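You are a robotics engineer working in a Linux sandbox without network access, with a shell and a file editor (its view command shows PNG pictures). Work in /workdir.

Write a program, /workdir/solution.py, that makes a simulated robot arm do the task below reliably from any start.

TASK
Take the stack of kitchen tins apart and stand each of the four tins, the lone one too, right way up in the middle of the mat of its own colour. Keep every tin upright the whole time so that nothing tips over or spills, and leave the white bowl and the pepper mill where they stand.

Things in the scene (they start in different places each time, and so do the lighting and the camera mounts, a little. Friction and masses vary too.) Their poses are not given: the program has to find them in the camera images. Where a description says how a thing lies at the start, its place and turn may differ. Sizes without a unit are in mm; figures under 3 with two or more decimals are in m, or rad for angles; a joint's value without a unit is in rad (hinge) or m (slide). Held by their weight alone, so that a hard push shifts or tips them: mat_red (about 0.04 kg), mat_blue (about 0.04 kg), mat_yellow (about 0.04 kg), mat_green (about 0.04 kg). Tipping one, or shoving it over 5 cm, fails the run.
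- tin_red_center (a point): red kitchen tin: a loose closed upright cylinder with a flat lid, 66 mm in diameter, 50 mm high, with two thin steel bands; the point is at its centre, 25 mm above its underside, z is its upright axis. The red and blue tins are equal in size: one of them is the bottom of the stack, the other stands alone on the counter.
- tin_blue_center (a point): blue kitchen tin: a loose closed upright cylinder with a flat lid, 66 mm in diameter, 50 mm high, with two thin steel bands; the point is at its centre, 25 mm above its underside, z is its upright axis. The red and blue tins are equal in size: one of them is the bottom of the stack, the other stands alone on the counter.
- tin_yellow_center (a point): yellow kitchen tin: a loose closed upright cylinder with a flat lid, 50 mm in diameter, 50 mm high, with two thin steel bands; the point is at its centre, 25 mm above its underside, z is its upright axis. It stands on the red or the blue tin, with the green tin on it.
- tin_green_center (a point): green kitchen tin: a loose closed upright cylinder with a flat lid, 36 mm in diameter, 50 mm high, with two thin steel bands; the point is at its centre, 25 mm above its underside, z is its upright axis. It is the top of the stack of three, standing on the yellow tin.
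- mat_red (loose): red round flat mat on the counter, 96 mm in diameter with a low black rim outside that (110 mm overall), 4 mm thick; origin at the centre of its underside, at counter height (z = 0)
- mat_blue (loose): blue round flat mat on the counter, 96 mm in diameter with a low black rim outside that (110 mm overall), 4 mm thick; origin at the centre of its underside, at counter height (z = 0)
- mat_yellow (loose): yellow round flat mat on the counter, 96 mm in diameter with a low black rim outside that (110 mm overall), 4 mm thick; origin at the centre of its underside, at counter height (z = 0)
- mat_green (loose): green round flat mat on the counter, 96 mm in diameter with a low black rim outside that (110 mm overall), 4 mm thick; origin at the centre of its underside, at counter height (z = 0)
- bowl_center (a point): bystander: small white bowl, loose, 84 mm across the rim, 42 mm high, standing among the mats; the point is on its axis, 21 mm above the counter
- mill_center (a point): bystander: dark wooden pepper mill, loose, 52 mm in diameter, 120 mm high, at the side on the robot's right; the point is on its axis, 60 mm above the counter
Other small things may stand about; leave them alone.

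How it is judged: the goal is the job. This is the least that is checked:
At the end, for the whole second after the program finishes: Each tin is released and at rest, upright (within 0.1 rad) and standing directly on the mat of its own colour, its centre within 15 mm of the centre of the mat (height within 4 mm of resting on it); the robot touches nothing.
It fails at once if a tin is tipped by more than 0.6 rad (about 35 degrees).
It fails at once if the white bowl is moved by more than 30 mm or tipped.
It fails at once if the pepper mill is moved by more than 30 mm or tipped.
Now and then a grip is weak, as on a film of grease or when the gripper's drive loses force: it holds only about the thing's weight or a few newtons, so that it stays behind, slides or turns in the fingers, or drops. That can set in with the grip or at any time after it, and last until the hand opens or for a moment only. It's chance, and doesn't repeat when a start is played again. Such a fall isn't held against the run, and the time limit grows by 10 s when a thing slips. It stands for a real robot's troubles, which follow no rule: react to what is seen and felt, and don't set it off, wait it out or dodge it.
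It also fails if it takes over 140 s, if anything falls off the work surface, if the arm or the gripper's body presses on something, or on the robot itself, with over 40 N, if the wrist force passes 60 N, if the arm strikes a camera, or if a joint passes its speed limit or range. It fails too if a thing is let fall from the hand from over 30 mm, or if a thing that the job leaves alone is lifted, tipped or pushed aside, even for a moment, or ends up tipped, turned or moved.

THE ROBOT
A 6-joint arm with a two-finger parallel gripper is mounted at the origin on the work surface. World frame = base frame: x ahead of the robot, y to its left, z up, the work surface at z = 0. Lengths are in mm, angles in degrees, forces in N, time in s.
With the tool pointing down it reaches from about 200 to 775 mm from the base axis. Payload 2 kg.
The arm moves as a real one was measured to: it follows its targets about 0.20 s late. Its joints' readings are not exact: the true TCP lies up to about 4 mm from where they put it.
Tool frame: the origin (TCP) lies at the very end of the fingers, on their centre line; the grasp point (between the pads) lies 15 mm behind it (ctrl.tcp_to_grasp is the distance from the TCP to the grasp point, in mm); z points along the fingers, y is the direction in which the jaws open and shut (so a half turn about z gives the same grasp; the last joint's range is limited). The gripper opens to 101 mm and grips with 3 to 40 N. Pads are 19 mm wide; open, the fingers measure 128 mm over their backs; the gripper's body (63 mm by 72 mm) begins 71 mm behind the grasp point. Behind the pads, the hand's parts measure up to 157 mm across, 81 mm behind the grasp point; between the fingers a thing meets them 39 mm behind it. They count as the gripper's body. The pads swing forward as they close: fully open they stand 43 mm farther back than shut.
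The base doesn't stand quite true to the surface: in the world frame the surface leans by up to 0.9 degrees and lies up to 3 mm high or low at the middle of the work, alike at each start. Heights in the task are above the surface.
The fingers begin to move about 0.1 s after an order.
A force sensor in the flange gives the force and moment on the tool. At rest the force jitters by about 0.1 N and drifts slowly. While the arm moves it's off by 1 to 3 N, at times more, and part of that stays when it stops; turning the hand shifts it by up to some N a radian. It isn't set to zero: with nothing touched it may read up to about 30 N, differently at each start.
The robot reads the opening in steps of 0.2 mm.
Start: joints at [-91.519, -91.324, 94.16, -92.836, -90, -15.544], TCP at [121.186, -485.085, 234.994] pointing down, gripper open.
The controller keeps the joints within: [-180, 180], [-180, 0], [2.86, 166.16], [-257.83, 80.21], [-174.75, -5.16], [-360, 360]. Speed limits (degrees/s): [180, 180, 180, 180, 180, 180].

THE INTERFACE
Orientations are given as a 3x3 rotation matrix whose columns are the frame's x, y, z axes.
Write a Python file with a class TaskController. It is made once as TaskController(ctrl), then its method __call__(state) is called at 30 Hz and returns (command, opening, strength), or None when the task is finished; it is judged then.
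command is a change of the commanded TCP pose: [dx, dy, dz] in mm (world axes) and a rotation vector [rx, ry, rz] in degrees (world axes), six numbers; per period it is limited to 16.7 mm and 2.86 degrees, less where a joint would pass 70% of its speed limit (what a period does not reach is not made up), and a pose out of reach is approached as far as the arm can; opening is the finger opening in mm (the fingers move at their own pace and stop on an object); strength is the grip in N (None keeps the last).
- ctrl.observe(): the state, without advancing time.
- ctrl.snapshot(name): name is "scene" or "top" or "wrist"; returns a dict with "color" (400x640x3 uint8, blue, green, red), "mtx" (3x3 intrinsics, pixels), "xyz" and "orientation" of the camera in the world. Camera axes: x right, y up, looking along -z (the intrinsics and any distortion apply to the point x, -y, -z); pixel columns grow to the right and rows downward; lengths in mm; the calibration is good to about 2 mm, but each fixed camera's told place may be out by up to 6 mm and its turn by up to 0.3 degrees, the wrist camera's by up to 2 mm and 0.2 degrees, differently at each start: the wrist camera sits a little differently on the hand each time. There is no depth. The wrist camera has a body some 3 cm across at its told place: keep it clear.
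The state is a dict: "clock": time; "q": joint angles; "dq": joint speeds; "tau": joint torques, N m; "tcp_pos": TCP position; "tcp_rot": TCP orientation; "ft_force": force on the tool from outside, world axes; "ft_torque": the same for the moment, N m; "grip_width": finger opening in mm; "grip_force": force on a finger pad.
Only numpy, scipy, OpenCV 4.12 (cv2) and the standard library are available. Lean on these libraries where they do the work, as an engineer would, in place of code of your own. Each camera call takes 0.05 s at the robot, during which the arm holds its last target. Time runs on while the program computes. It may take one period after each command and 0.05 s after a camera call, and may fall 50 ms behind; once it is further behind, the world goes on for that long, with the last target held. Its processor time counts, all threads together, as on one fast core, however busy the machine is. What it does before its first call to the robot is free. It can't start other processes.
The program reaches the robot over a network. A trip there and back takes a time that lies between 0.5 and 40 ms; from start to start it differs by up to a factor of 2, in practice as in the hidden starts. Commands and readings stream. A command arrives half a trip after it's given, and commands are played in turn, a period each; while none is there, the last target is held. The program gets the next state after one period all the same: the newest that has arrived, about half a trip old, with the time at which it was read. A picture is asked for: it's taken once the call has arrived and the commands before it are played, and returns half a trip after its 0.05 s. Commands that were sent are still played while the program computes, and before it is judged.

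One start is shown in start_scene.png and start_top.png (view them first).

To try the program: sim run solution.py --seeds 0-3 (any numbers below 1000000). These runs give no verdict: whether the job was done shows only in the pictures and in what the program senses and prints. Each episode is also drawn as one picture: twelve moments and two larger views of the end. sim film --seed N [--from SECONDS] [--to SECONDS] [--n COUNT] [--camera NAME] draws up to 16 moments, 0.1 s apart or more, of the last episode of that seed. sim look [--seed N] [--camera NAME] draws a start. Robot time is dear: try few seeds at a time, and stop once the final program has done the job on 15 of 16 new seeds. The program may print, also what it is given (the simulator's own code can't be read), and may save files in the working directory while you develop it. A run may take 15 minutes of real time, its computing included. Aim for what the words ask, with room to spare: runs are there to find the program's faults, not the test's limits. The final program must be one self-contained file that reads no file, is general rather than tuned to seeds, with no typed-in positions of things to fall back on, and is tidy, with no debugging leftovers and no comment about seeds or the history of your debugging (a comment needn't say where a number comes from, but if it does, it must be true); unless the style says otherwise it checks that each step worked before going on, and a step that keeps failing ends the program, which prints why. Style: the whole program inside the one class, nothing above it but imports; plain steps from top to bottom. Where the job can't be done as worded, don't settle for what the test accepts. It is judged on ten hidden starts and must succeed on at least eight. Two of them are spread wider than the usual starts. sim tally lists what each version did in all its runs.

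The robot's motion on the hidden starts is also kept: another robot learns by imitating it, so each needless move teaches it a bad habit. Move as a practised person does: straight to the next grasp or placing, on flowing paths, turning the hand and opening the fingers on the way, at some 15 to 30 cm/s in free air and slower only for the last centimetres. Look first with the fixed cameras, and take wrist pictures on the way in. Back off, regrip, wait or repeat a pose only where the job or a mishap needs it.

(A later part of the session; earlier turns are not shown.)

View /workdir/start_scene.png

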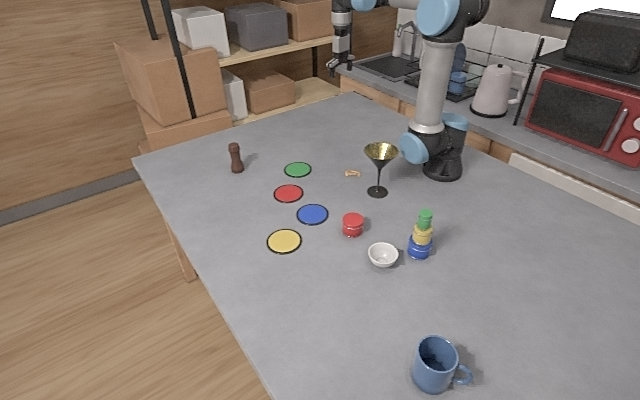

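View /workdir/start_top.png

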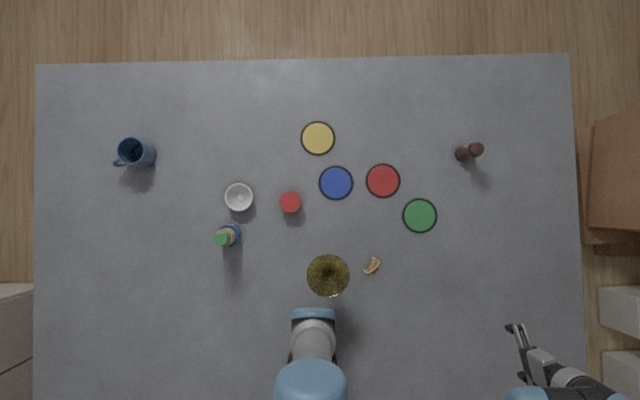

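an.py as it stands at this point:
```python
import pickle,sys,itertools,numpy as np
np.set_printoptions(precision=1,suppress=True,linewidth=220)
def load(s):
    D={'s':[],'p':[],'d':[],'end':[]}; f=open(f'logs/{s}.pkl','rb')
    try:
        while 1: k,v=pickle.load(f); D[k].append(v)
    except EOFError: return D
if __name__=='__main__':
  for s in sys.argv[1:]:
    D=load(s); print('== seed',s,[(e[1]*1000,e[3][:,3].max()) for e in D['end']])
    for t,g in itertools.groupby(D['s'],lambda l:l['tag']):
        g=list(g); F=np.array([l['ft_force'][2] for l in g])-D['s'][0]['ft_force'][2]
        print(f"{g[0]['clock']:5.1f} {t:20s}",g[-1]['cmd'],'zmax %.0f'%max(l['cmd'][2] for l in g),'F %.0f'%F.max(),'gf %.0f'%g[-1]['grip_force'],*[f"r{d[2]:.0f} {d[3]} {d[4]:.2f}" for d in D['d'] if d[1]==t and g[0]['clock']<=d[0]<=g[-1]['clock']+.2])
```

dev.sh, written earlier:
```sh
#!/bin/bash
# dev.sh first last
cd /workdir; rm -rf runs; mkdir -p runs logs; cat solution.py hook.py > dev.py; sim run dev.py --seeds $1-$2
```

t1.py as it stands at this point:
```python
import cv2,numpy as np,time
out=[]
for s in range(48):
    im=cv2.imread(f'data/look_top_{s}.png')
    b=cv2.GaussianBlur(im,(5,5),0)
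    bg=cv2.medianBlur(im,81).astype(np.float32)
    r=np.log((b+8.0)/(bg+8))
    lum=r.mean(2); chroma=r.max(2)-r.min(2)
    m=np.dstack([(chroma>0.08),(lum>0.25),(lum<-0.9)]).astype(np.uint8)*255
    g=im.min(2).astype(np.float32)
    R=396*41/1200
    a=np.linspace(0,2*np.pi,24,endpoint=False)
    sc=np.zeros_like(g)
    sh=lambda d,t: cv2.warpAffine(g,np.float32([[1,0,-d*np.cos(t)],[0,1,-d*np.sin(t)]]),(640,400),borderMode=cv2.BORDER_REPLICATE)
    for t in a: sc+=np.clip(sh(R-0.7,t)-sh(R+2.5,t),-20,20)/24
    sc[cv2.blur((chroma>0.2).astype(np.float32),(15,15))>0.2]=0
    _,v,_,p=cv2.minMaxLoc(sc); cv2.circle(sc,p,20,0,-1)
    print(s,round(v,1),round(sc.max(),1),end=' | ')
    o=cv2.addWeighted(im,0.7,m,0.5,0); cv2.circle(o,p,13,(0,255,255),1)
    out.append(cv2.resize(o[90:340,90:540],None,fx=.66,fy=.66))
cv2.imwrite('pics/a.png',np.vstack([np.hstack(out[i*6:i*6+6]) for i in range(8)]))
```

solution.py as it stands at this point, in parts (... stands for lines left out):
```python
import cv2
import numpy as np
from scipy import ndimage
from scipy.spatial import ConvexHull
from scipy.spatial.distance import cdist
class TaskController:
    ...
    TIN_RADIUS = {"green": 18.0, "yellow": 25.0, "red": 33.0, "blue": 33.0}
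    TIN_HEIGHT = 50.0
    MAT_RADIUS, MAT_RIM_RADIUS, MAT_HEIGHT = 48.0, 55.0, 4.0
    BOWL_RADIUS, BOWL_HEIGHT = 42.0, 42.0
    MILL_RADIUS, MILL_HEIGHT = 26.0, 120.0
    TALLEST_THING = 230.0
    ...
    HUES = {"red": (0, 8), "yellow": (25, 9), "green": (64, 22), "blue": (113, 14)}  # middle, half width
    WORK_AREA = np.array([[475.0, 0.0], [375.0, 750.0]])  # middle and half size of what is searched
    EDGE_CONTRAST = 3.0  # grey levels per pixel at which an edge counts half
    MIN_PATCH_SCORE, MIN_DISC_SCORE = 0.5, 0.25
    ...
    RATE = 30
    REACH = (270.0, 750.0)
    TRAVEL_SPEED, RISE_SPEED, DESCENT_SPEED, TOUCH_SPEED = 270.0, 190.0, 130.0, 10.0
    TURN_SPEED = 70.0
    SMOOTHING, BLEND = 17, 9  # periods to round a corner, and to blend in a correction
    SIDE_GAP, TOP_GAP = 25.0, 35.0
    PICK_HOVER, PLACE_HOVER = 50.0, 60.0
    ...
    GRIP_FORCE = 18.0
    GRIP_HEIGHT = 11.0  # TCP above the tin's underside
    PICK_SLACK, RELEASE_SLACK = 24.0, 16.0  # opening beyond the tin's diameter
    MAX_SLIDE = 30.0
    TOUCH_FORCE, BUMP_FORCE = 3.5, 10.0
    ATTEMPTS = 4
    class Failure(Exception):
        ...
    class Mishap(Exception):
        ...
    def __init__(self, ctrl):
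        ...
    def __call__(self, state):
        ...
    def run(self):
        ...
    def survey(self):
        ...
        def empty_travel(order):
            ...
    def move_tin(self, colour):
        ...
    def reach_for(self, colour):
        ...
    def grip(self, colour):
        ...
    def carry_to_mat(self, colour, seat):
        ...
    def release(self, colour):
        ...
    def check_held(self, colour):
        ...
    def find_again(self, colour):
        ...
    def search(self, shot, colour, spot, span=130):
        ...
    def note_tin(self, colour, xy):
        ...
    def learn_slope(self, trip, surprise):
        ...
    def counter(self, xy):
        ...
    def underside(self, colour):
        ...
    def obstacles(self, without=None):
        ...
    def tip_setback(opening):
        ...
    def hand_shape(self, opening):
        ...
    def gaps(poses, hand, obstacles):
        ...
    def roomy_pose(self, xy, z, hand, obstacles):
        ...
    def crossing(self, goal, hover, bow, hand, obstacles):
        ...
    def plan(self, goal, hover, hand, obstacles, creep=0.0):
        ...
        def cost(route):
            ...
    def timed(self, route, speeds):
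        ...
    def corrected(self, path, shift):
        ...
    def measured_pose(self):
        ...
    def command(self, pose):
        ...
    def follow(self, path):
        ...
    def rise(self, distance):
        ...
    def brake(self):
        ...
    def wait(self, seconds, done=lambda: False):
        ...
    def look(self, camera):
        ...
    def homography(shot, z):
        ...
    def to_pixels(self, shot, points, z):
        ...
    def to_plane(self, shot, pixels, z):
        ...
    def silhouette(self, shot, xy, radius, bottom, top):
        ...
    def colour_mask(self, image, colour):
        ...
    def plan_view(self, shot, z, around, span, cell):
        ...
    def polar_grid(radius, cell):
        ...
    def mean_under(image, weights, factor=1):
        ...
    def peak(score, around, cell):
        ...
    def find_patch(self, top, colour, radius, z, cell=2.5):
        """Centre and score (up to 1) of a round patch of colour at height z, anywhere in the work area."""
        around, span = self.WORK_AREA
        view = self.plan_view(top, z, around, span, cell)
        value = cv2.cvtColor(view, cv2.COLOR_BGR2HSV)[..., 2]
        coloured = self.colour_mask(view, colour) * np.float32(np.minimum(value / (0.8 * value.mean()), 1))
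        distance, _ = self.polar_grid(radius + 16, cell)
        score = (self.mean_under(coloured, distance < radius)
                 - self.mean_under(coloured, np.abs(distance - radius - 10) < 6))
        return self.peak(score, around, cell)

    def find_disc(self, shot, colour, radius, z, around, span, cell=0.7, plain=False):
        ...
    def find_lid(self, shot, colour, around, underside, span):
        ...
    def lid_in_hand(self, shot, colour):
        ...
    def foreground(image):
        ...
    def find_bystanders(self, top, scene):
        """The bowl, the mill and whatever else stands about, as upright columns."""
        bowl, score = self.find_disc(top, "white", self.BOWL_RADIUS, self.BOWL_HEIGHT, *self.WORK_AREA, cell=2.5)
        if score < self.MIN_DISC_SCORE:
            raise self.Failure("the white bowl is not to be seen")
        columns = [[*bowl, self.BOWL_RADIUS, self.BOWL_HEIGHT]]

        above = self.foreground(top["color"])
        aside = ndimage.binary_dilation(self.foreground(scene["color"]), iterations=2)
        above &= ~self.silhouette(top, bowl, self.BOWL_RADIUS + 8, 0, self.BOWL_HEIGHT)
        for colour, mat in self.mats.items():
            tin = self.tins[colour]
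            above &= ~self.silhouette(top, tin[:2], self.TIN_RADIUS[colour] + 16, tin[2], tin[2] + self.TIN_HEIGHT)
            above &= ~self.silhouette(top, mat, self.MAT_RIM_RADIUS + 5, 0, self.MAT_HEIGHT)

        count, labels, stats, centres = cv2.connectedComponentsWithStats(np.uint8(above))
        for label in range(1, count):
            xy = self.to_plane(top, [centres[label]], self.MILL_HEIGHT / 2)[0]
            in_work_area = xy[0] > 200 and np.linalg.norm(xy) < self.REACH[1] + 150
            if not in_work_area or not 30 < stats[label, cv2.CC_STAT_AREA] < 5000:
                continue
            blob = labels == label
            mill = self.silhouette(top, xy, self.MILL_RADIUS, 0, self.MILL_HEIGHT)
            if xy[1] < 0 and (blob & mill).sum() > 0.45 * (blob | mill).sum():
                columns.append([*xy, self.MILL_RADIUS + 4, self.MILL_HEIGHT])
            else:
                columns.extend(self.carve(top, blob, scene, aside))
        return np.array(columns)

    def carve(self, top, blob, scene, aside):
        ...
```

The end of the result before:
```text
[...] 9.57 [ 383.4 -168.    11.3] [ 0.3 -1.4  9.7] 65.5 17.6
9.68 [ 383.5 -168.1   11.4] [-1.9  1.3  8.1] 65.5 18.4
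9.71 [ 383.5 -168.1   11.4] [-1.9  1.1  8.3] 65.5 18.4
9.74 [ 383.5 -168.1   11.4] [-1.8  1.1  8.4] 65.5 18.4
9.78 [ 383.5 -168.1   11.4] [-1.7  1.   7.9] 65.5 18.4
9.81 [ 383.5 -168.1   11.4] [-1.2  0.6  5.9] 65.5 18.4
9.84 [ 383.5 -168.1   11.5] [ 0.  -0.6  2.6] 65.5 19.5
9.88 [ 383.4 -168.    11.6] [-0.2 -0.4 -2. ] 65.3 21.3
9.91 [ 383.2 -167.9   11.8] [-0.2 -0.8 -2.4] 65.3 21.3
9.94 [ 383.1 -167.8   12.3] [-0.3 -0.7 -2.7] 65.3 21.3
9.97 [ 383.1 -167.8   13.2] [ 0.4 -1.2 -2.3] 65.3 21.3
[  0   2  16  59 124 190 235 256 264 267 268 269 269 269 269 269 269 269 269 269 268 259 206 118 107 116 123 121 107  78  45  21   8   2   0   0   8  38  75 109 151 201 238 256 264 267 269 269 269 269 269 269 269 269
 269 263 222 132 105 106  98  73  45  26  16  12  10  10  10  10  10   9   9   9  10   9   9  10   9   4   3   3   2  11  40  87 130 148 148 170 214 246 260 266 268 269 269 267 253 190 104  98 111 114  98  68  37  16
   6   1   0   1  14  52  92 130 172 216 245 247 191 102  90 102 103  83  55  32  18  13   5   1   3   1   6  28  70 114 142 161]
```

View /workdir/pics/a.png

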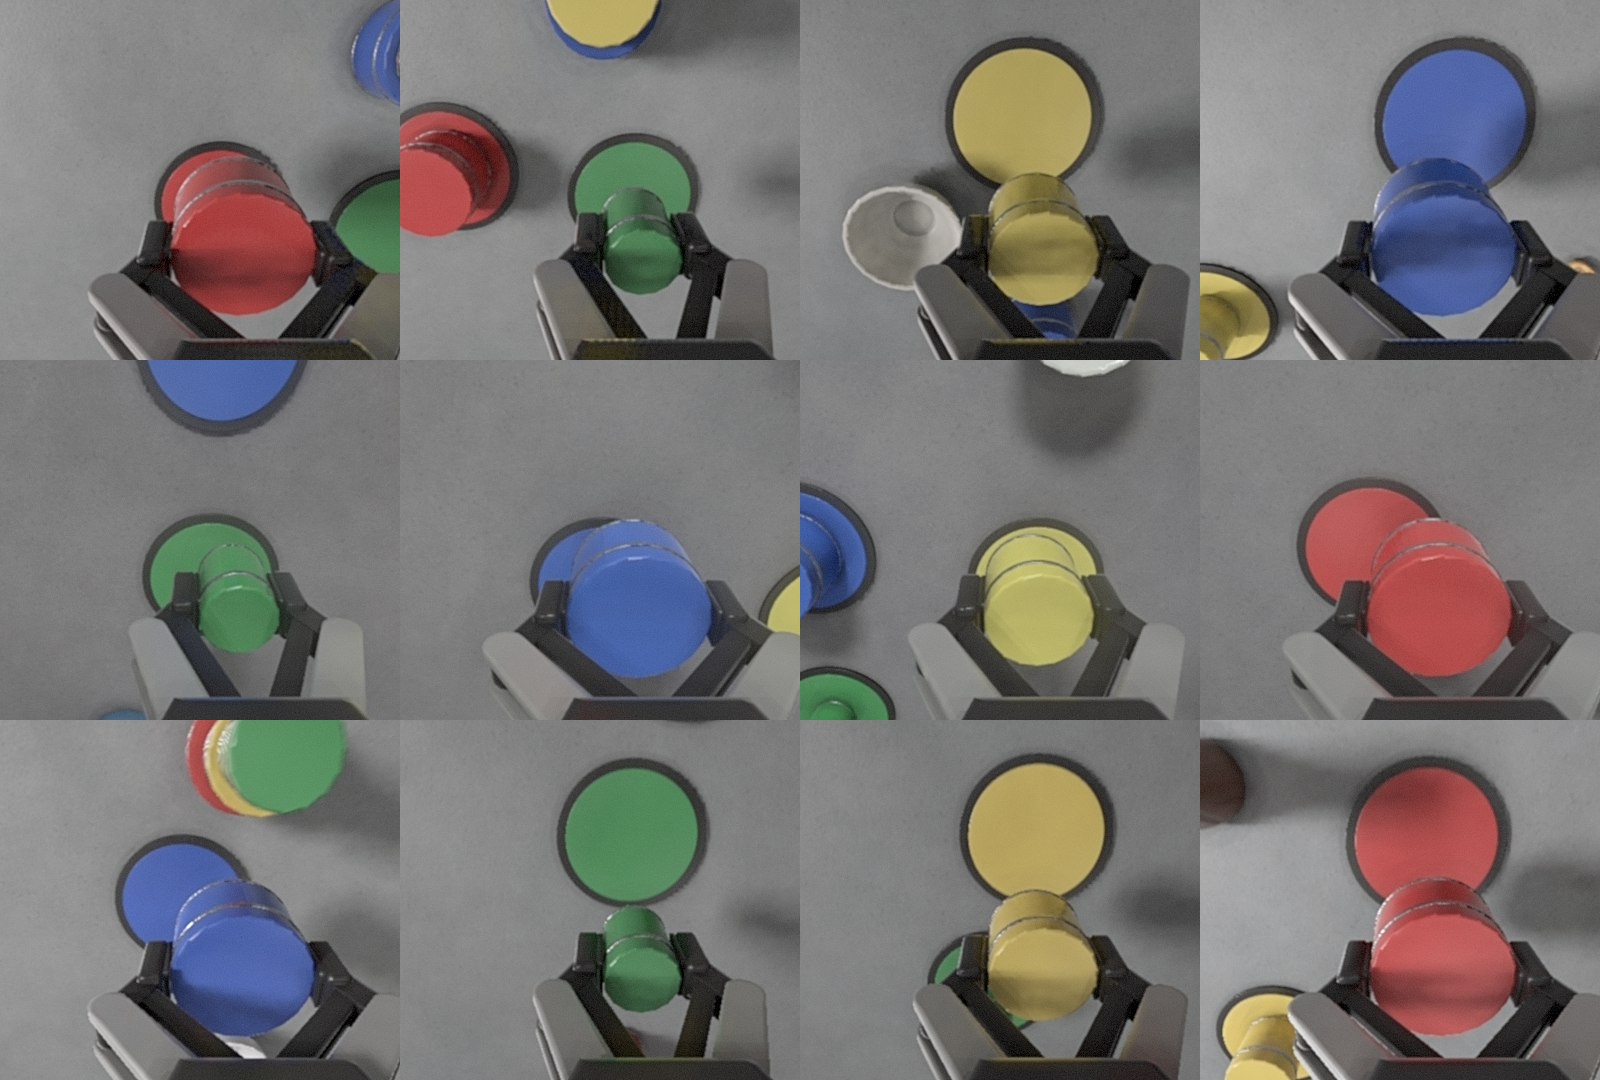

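```bash
cd /workdir; python3 - <<'E'
exec(open('ed.py').read())
rep("self.mean_under(coloured, distance < radius)","self.mean_under(coloured, distance ** 2 * (distance < radius))")
rep('''            if xy[1] < 0 and (blob''','''            dark = top["color"][blob].mean() < 0.9 * top["color"].mean()
            if dark and xy[1] < 0 and (blob''')
save()
E
echo "M=np.array(M);print((M[:,:6]-M[:,6:12]).min(0),(M[:,5]-M[:,12]).min())" >> t3.py
OPENBLAS_NUM_THREADS=1 python3 t3.py | tail -4; ./dev.sh 3 8 | grep -v drawn
cat > weak.py <<'E'
from an import *
for s in sys.argv[1:]:
  D=load(s); f0=D['s'][0]['ft_force'][2]
  for t,g in itertools.groupby(D['s'],lambda l:l['tag']):
    g=list(g)
    if t.startswith('carry'):
      w=[i for i,l in enumerate(g) if l['grip_force']<13]
      if w:
        print('seed',s,t,'began',round(g[0]['clock'],2),'weak ticks',w[0],w[-1],'of',len(g))
        h=g[max(w[0]-2,0):w[-1]+3]
        for l in h[::max(1,len(h)//12)]: print('   ',round(l['clock'],2),l['tcp_pos'],round(l['ft_force'][2]-f0,1),round(l['grip_width'],1),round(l['grip_force'],1))
E
python3 weak.py 3 4 5 6 7 8
```

```text
[0.75 0.78 0.91 0.79 0.57 0.76 0.17 0.09 0.14 0.44 0.38 0.4  0.41 0.32 0.  ]
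[0.95 0.96 1.   0.97 1.   0.99 0.61 0.38 0.23 0.66 0.43 0.7  0.66 0.65 2.  ]
[0.87 0.86 0.98 0.9  0.88 0.91 0.38 0.27 0.18 0.54 0.41 0.47 0.47 0.48 0.94]
[0.2  0.42 0.73 0.21 0.15 0.19] 0.22999999999999998
seed 3: ran (37.58 s, 0.11 s of it while the program computed)
  peaks (forces smoothed over 0.04 s; joint_speed as a share of its limit): {'wrist_N': 12.25, 'joint_speed': 0.22}
  printed:
    Done: every tin stands on its mat.
seed 4: ran (32.18 s, 0.11 s of it while the program computed)
  peaks (forces smoothed over 0.04 s; joint_speed as a share of its limit): {'wrist_N': 18.37, 'joint_speed': 0.26}
  printed:
    The blue tin slipped out of the fingers.
    The green tin may have slid in the fingers: feeling for the mat from higher up.
    Done: every tin stands on its mat.
seed 5: ran (31.9 s, 0.11 s of it while the program computed)
  peaks (forces smoothed over 0.04 s; joint_speed as a share of its limit): {'wrist_N': 15.54, 'joint_speed': 0.38}
  printed:
    The green tin is not where it was expected.
    The green tin may have slid in the fingers: feeling for the mat from higher up.
    Done: every tin stands on its mat.
seed 6: ran (34.53 s, 0.12 s of it while the program computed)
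  peaks (forces smoothed over 0.04 s; joint_speed as a share of its limit): {'wrist_N': 8.82, 'joint_speed': 0.21}
  printed:
    The green tin is not where it was expected.
    Done: every tin stands on its mat.
seed 7: ran (32.89 s, 0.13 s of it while the program computed)
  peaks (forces smoothed over 0.04 s; joint_speed as a share of its limit): {'wrist_N': 25.67, 'joint_speed': 0.22}
  printed:
    The green tin is not where it was expected.
    The blue tin may have slid in the fingers: feeling for the mat from higher up.
    Done: every tin stands on its mat.
seed 8: ran (34.35 s, 0.1 s of it while the program computed)
  peaks (forces smoothed over 0.04 s; joint_speed as a share of its limit): {'wrist_N': 17.74, 'joint_speed': 0.27}
  printed:
    The yellow tin may have slid in the fingers: feeling for the mat from higher up.
    The red tin slipped out of the fingers.
    Done: every tin stands on its mat.
6 run
seed 4 carry_to_mat blue began 3.57 weak ticks 4 20 of 21
    3.69 [ 564.6 -248.6   11.5] 6.0 65.5 20.9
    3.73 [ 564.6 -248.6   11.5] 2.5 65.5 20.3
    3.76 [ 564.6 -248.5   11.3] 1.1 65.7 9.3
    3.79 [ 564.5 -248.5   11.3] 0.8 65.7 7.8
    3.83 [ 564.5 -248.5   11.3] 0.3 65.7 7.4
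    3.86 [ 564.4 -248.4   11.4] -0.3 65.7 7.1
    3.89 [ 564.4 -248.4   11.7] -0.7 65.7 7.0
    3.92 [ 564.4 -248.4   12.3] -0.9 65.7 6.9
    3.96 [ 564.3 -248.3   13.2] -1.0 65.7 6.9
    3.99 [ 564.3 -248.3   14.5] -1.5 65.7 6.9
    4.03 [ 564.2 -248.2   16.2] -1.7 65.7 6.9
    4.06 [ 564.1 -248.    18.4] -1.6 65.7 6.5
    4.09 [ 563.8 -247.6   21.1] -1.5 65.7 5.6
    4.12 [ 563.4 -246.9   24. ] -1.4 65.7 6.7
    4.16 [ 562.8 -245.9   27.3] -1.2 65.7 6.9
    4.19 [ 561.9 -244.4   30.7] -1.4 65.5 7.0
    4.22 [ 560.5 -242.3   34.1] -0.8 65.5 7.0
    4.26 [ 558.9 -239.6   37.5] -1.5 65.1 6.9
    4.29 [ 557.  -236.2   40.7] -1.2 62.8 1.1
seed 5 carry_to_mat green began 11.62 weak ticks 18 19 of 172
    12.22 [663.5 167.4 125.6] -1.2 35.4 17.2
    12.26 [661.3 167.4 128.5] -1.2 35.4 16.7
    12.29 [658.5 167.3 131.4] -0.5 35.6 10.1
    12.32 [654.9 167.3 134.1] -0.1 35.6 9.0
    12.36 [650.5 167.2 136.5] -1.0 35.2 22.3
    12.39 [645.4 167.1 138.4] -0.6 35.2 22.3
seed 8 carry_to_mat yellow began 14.36 weak ticks 23 24 of 209
    15.12 [640.2 -81.5  89.2] -1.5 49.5 18.8
    15.16 [636.5 -76.7  90.8] -1.6 49.5 14.3
    15.19 [632.4 -71.3  92.1] -2.2 49.5 12.2
    15.22 [627.9 -65.6  93.1] -1.6 49.7 11.6
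    15.26 [623.2 -59.5  93.8] -1.1 49.3 22.2
    15.29 [618.2 -53.2  94.2] -1.7 49.3 22.2
seed 8 carry_to_mat red began 25.26 weak ticks 5 20 of 21
    25.42 [ 658.5 -100.2   12. ] 4.3 65.5 22.3
    25.45 [ 658.5 -100.2   12. ] 1.2 65.5 20.2
    25.48 [ 658.5 -100.2   11.9] 0.9 65.7 10.2
    25.52 [ 658.4 -100.2   11.9] 0.1 65.7 8.8
    25.55 [ 658.3 -100.2   12. ] -0.4 65.7 8.3
    25.58 [ 658.3 -100.1   12.3] -0.9 65.7 8.0
    25.62 [ 658.2 -100.1   12.8] -1.1 65.7 7.9
    25.65 [ 658.2 -100.1   13.7] -1.1 65.7 7.7
    25.68 [ 658.1 -100.1   15. ] -1.0 65.7 7.4
    25.72 [ 658.  -100.    16.8] -1.7 65.7 7.1
    25.75 [657.8 -99.9  19. ] -1.2 65.7 6.7
    25.78 [657.4 -99.6  21.6] -1.8 65.7 7.5
    25.82 [656.6 -99.3  24.5] -1.3 65.7 7.8
    25.85 [655.5 -98.7  27.7] -1.2 65.5 7.9
    25.88 [653.8 -97.8  31. ] -1.0 65.5 7.9
    25.92 [651.7 -96.6  34.4] -0.3 65.3 7.9
    25.95 [648.8 -95.1  37.8] -0.2 65.1 7.8
    25.98 [645.4 -93.1  40.9] 1.0 62.2 0.3
```

```bash
cd /workdir; python3 an.py 4 5 6 7 8 | grep -E "==|green|carry|release" | cut -c1-150; python3 -c "
from an import *
import cv2
ims=[]
for s,tags in ((5,['reach_for green']),(6,['reach_for green']),(7,['reach_for green']),(4,['grip green','carry_to_mat green']),(5,['grip green','carry_to_mat green']),(7,['grip blue','carry_to_mat blue']),(8,['grip yellow','carry_to_mat yellow','release yellow'])):
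  D=load(s)
  for t in tags: ims.append(cv2.putText([p['color'] for p in D['p'] if p['tag']==t][0],f'{s} {t}',(130,20),0,.6,(255,255,255)))
cv2.imwrite('pics/a.png',np.vstack([np.hstack([i[:360,120:520] for i in ims[k*4:k*4+4]]) for k in range(3)]))
for s,t in ((4,'carry_to_mat green'),(7,'carry_to_mat blue')): print(np.array([l['grip_force'] for l in load(s)['s'] if l['tag']==t])[:100])
"
```

View /workdir/pics/a.png

```text
== seed 4 [(array([ 7. , -9.9]), np.float64(220.0))]
  3.6 carry_to_mat blue    [ 532.1 -196.2   56.  -106. ] zmax 56 F 6 gf 1
  6.7 carry_to_mat blue    [ 425.9  -36.1    9.7 -106. ] zmax 86 F 6 gf 22 r48 [-5.1 -3.2] 0.40 r33 [-0.7 -0.7] 0.39
 10.2 release blue         [ 425.9  -36.1   12.2 -106. ] zmax 12 F 21 gf 0 r33 [-0.7 -5.5] 0.43
 10.4 reach_for green      [ 591.5   92.9  111.8 -106. ] zmax 182 F 2 gf 0 r18 [-4.2 -0.7] 0.55
 12.9 grip green           [ 591.5   92.9  111.8 -106. ] zmax 112 F 1 gf 0 r18 [-0.3 -2.7] 0.23
 13.2 carry_to_mat green   [ 598.  -76.   16. -106.] zmax 143 F 4 gf 17 r48 [-1.5 -0.8] 0.97 r18 [-0.6 -2.7] 0.29
 18.6 release green        [ 598.   -76.    18.5 -106. ] zmax 19 F 10 gf 0 r18 [-1.5 -2. ] 0.27
 21.4 carry_to_mat yellow  [ 549.4  259.3   12.1 -106. ] zmax 95 F 5 gf 18 r48 [-7.5 -0.6] 0.47 r25 [ 0.2 -0.9] 0.40
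 23.8 release yellow       [ 549.4  259.3   14.6 -106. ] zmax 15 F 11 gf 0 r25 [0.7 0. ] 0.42
 26.4 carry_to_mat red     [ 446.5  325.5   10.3 -106. ] zmax 69 F 5 gf 22 r48 [ 3.6 -5.5] 0.38 r33 [-0.7 -3.9] 0.45
 29.4 release red          [ 446.5  325.5   97.7 -106. ] zmax 98 F 13 gf 0 r33 [-0.5 -3. ] 0.54
== seed 5 [(array([  4.7, -13. ]), np.float64(210.0))]
  3.8 carry_to_mat blue    [ 531.2 -214.6   15.3  -53.5] zmax 69 F 7 gf 21 r48 [1.8 1.3] 0.76 r33 [ 0.3 -3. ] 0.53
  6.0 release blue         [ 531.2 -214.6   17.9  -53.5] zmax 18 F 13 gf 0 r33 [ 1.3 -2.8] 0.64
  6.2 reach_for green      [665.4 157.  178.6 -53.5] zmax 182 F 1 gf 0 r18 [-23.5 -23.8] 0.00
  8.4 find_again green     [668.  164.2 175.  -53.5] zmax 177 F 0 gf 0 r18 [-25.1  87.5] 0.24 r18 [-19.5  22.8] 0.33 r18 [1.  2.1] 0.66 r18 [-31.9 -31
  9.2 reach_for green      [ 667.6  167.4  110.5 -113.5] zmax 186 F 1 gf 0 r18 [-1.3  1.3] 0.64
 11.3 grip green           [ 667.6  167.4  110.5 -113.5] zmax 111 F 0 gf 0 r18 [-0.3 -0. ] 0.50
 11.6 carry_to_mat green   [ 387.1  163.1   15.2 -113.5] zmax 144 F 4 gf 22 r48 [-4.2 -0.6] 0.85 r18 [-1.6 -4.7] 0.29
 17.5 release green        [ 387.1  163.1   17.7 -113.5] zmax 18 F 18 gf 0 r18 [-0.8 -1.1] 0.40
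 20.7 carry_to_mat yellow  [ 709.2   65.8   14.5 -113.5] zmax 95 F 4 gf 19 r48 [-1.4  3.8] 0.79 r25 [-1. -1.] 0.56
 22.8 release yellow       [ 709.2   65.8   17.1 -113.5] zmax 17 F 9 gf 0 r25 [-0.9 -0.3] 0.59
 25.2 carry_to_mat red     [ 505.   383.5    9.2 -113.5] zmax 180 F 5 gf 22 r48 [-6.7  2.8] 0.65 r33 [-0.9 -1.1] 0.50
 29.1 release red          [ 505.   383.5   96.5 -113.5] zmax 97 F 10 gf 0 r33 [-0.7 -0.1] 0.58
== seed 6 [(array([13.3, -9.9]), np.float64(200.0))]
  0.0 reach_for green      [ 362.6 -336.2  180.9  -76. ] zmax 235 F 2 gf 0 r18 [-0.1  4.2] 0.21
  1.6 find_again green     [ 368.8 -332.4  174.6  -76. ] zmax 178 F 0 gf 0 r18 [20.3 81.5] 0.24 r18 [-14.7  26.7] 0.34 r18 [-0.4  3.3] 0.74 r18 [-31.9
  2.4 reach_for green      [ 368.  -329.2  111.   -76. ] zmax 177 F 2 gf 0 r18 [-0.   0.1] 0.75
  3.7 grip green           [ 368.  -329.2  111.   -76. ] zmax 111 F 0 gf 0 r18 [-1.  -1.1] 0.40
  4.0 carry_to_mat green   [614.2 283.1  10.3 -76. ] zmax 144 F 5 gf 17 r48 [-0.5  6.3] 0.27 r18 [-1.1 -1. ] 0.35
  9.6 release green        [614.2 283.1  12.8 -76. ] zmax 13 F 3 gf 0 r18 [-0.8 -2.4] 0.37
 14.2 carry_to_mat yellow  [549.2 403.8  10.3 -76. ] zmax 100 F 6 gf 18 r48 [-0.9  4.7] 0.35 r25 [-1.3  0.6] 0.53
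 19.1 release yellow       [549.2 403.8  12.7 -76. ] zmax 13 F 10 gf 0 r25 [-0.6  0.3] 0.48
 22.4 carry_to_mat red     [ 640.  -226.9   19.   -76. ] zmax 75 F 9 gf 21 r48 [0.7 6. ] 0.72 r33 [-0.5 -1.6] 0.51
 25.5 release red          [ 640.  -226.9   21.4  -76. ] zmax 21 F 4 gf 0 r33 [-1.7  1.8] 0.60
 28.5 carry_to_mat blue    [664.4 -85.9  15.3 -76. ] zmax 74 F 7 gf 21 r48 [-0.1  7.3] 0.45 r33 [-1.6  0.1] 0.51
 31.8 release blue         [664.4 -85.9 102.8 -76. ] zmax 103 F 10 gf 0 r33 [-1.2  0.7] 0.60
== seed 7 [(array([2.5, 9.5]), np.float64(200.0))]
  0.0 reach_for green      [550.4  55.3 180.  -76. ] zmax 235 F 1 gf 0 r18 [1.1 5.1] 0.00
  3.1 find_again green     [554.9  60.9 174.3 -76. ] zmax 178 F 1 gf 0 r18 [17.5 90.6] 0.22 r18 [-6.1 30. ] 0.27 r18 [2.2 3.7] 0.64 r18 [-31.9 -31.9] 
  3.9 reach_for green      [556.7  64.1 111.  -76. ] zmax 177 F 2 gf 0 r18 [-0.1 -0.1] 0.65
  5.2 grip green           [556.7  64.1 111.  -76. ] zmax 111 F 0 gf 0 r18 [ 0.4 -0.2] 0.49
  5.5 carry_to_mat green   [ 454.2 -354.4    8.3  -76. ] zmax 144 F 4 gf 17 r48 [1.  5.8] 0.85 r18 [0.3 0.1] 0.44
 10.1 release green        [ 454.2 -354.4   11.   -76. ] zmax 11 F 15 gf 0 r18 [-1.4  4.1] 0.42
 13.8 carry_to_mat yellow  [ 585.6 -264.8   16.2  -76. ] zmax 96 F 5 gf 18 r48 [0.3 6.5] 0.70 r25 [ 0.9 -1.3] 0.54
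 16.4 release yellow       [ 585.6 -264.8   20.9  -76. ] zmax 21 F 29 gf 0 r25 [-0.4  2.4] 0.54
 19.6 carry_to_mat red     [652.2 138.   15.3 -76. ] zmax 70 F 7 gf 21 r48 [-0.1  5.8] 0.36 r33 [ 1.3 -1.9] 0.57
 21.8 release red          [652.2 138.   17.8 -76. ] zmax 18 F 11 gf 0 r33 [ 1.6 -1. ] 0.62
 24.5 carry_to_mat blue    [382.8 216.1  15.8 -76. ] zmax 72 F 6 gf 22 r48 [1.5 3.9] 0.59 r33 [ 1.  -0.6] 0.35
 30.1 release blue         [382.8 216.1 103.3 -76. ] zmax 103 F 22 gf 0 r33 [2.9 1.5] 0.45
== seed 8 [(array([  9.7, -10.2]), np.float64(230.0))]
  2.9 carry_to_mat blue    [ 439.8 -160.3   11.5  -76. ] zmax 70 F 6 gf 22 r48 [-2.   4.7] 0.20 r33 [ 0.5 -0.9] 0.60
  5.9 release blue         [ 439.8 -160.3   14.   -76. ] zmax 14 F 18 gf 0 r33 [ 1.2 -2.5] 0.63
  6.1 reach_for green      [655.4 -94.6 111.1 -76. ] zmax 182 F 2 gf 0 r18 [-2.   5.9] 0.29
  8.6 grip green           [655.4 -94.6 111.1 -76. ] zmax 111 F 1 gf 0 r18 [ 0.2 -1. ] 0.48
  9.0 carry_to_mat green   [ 646.1 -304.8   15.4  -76. ] zmax 144 F 4 gf 17 r48 [-2.  3.] 0.80 r18 [ 0.2 -1. ] 0.43
 11.5 release green        [ 646.1 -304.8   18.1  -76. ] zmax 18 F 10 gf 0 r18 [ 0.2 -1.1] 0.45
 14.4 carry_to_mat yellow  [354.3 270.1   9.1 -76. ] zmax 96 F 4 gf 22 r48 [-6.2 -1.2] 0.43 r25 [ 1.8 -3.1] 0.57
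 21.5 release yellow       [354.3 270.1  11.6 -76. ] zmax 12 F 15 gf 0 r25 [ 2.2 -4.2] 0.50
 25.3 carry_to_mat red     [603.7 -70.4  55.6 -76. ] zmax 56 F 4 gf 0
 28.4 carry_to_mat red     [417.8  27.    9.8 -76. ] zmax 70 F 5 gf 21 r48 [-5.7 -0.9] 0.31 r33 [ 0.2 -0.2] 0.61
 31.6 release red          [417.8  27.   97.3 -76. ] zmax 97 F 21 gf 0 r33 [ 1.1 -1.1] 0.66
[15.8 17.1 17.1 17.1 17.1 17.1 17.  16.7 16.8 16.8 16.8 16.8 16.8 16.8 16.8 16.8 16.8 16.8 16.8 16.8 16.8 16.8 16.8 16.8 16.8 16.8 16.8 16.8 16.8 16.8 16.8 16.8 16.8 16.8 16.8 16.8 16.8 16.8 16.8 16.8 16.8 16.8 16.8
 16.8 16.8 16.8 16.8 16.8 16.8 16.8 16.8 16.8 16.8 16.8 16.8 16.8 16.8 16.8 16.8 16.8 16.8 16.8 16.8 16.8 16.8 16.8 16.8 16.8 16.8 16.8 16.8 16.8 16.8 16.8 16.8 16.8 16.8 16.8 16.8 16.8 16.8 16.8 16.8 16.8 16.8 16.8
 16.8 16.8 16.8 16.8 16.8 16.8 16.8 16.8 16.8 16.8 16.8 16.8 16.8 16.8]
[18.8 21.1 21.2 21.2 21.1 21.1 20.9 20.9 21.7 21.7 21.7 21.7 21.7 21.7 21.7 21.7 21.7 21.7 21.7 21.7 21.7 21.7 21.7 21.7 21.7 21.7 21.7 21.7 21.7 21.7 21.7 21.7 21.7 21.7 21.7 21.7 21.7 21.7 21.7 21.7 21.7 21.7 21.7
 21.7 21.7 21.7 21.7 21.7 21.7 21.7 21.7 21.7 21.7 21.7 21.7 21.7 21.7 21.7 21.7 21.7 21.7 21.7 21.7 21.7 21.7 21.7 21.7 21.7 21.7 21.7 21.7 21.7 21.7 21.7 21.7 21.7 21.7 21.7 21.7 21.7 21.7 21.7 21.7 21.7 21.7 21.7
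 21.7 21.7 21.7 21.7 21.7 21.7 21.7 21.7 21.7 21.7 21.7 21.7 21.7 21.7]
```

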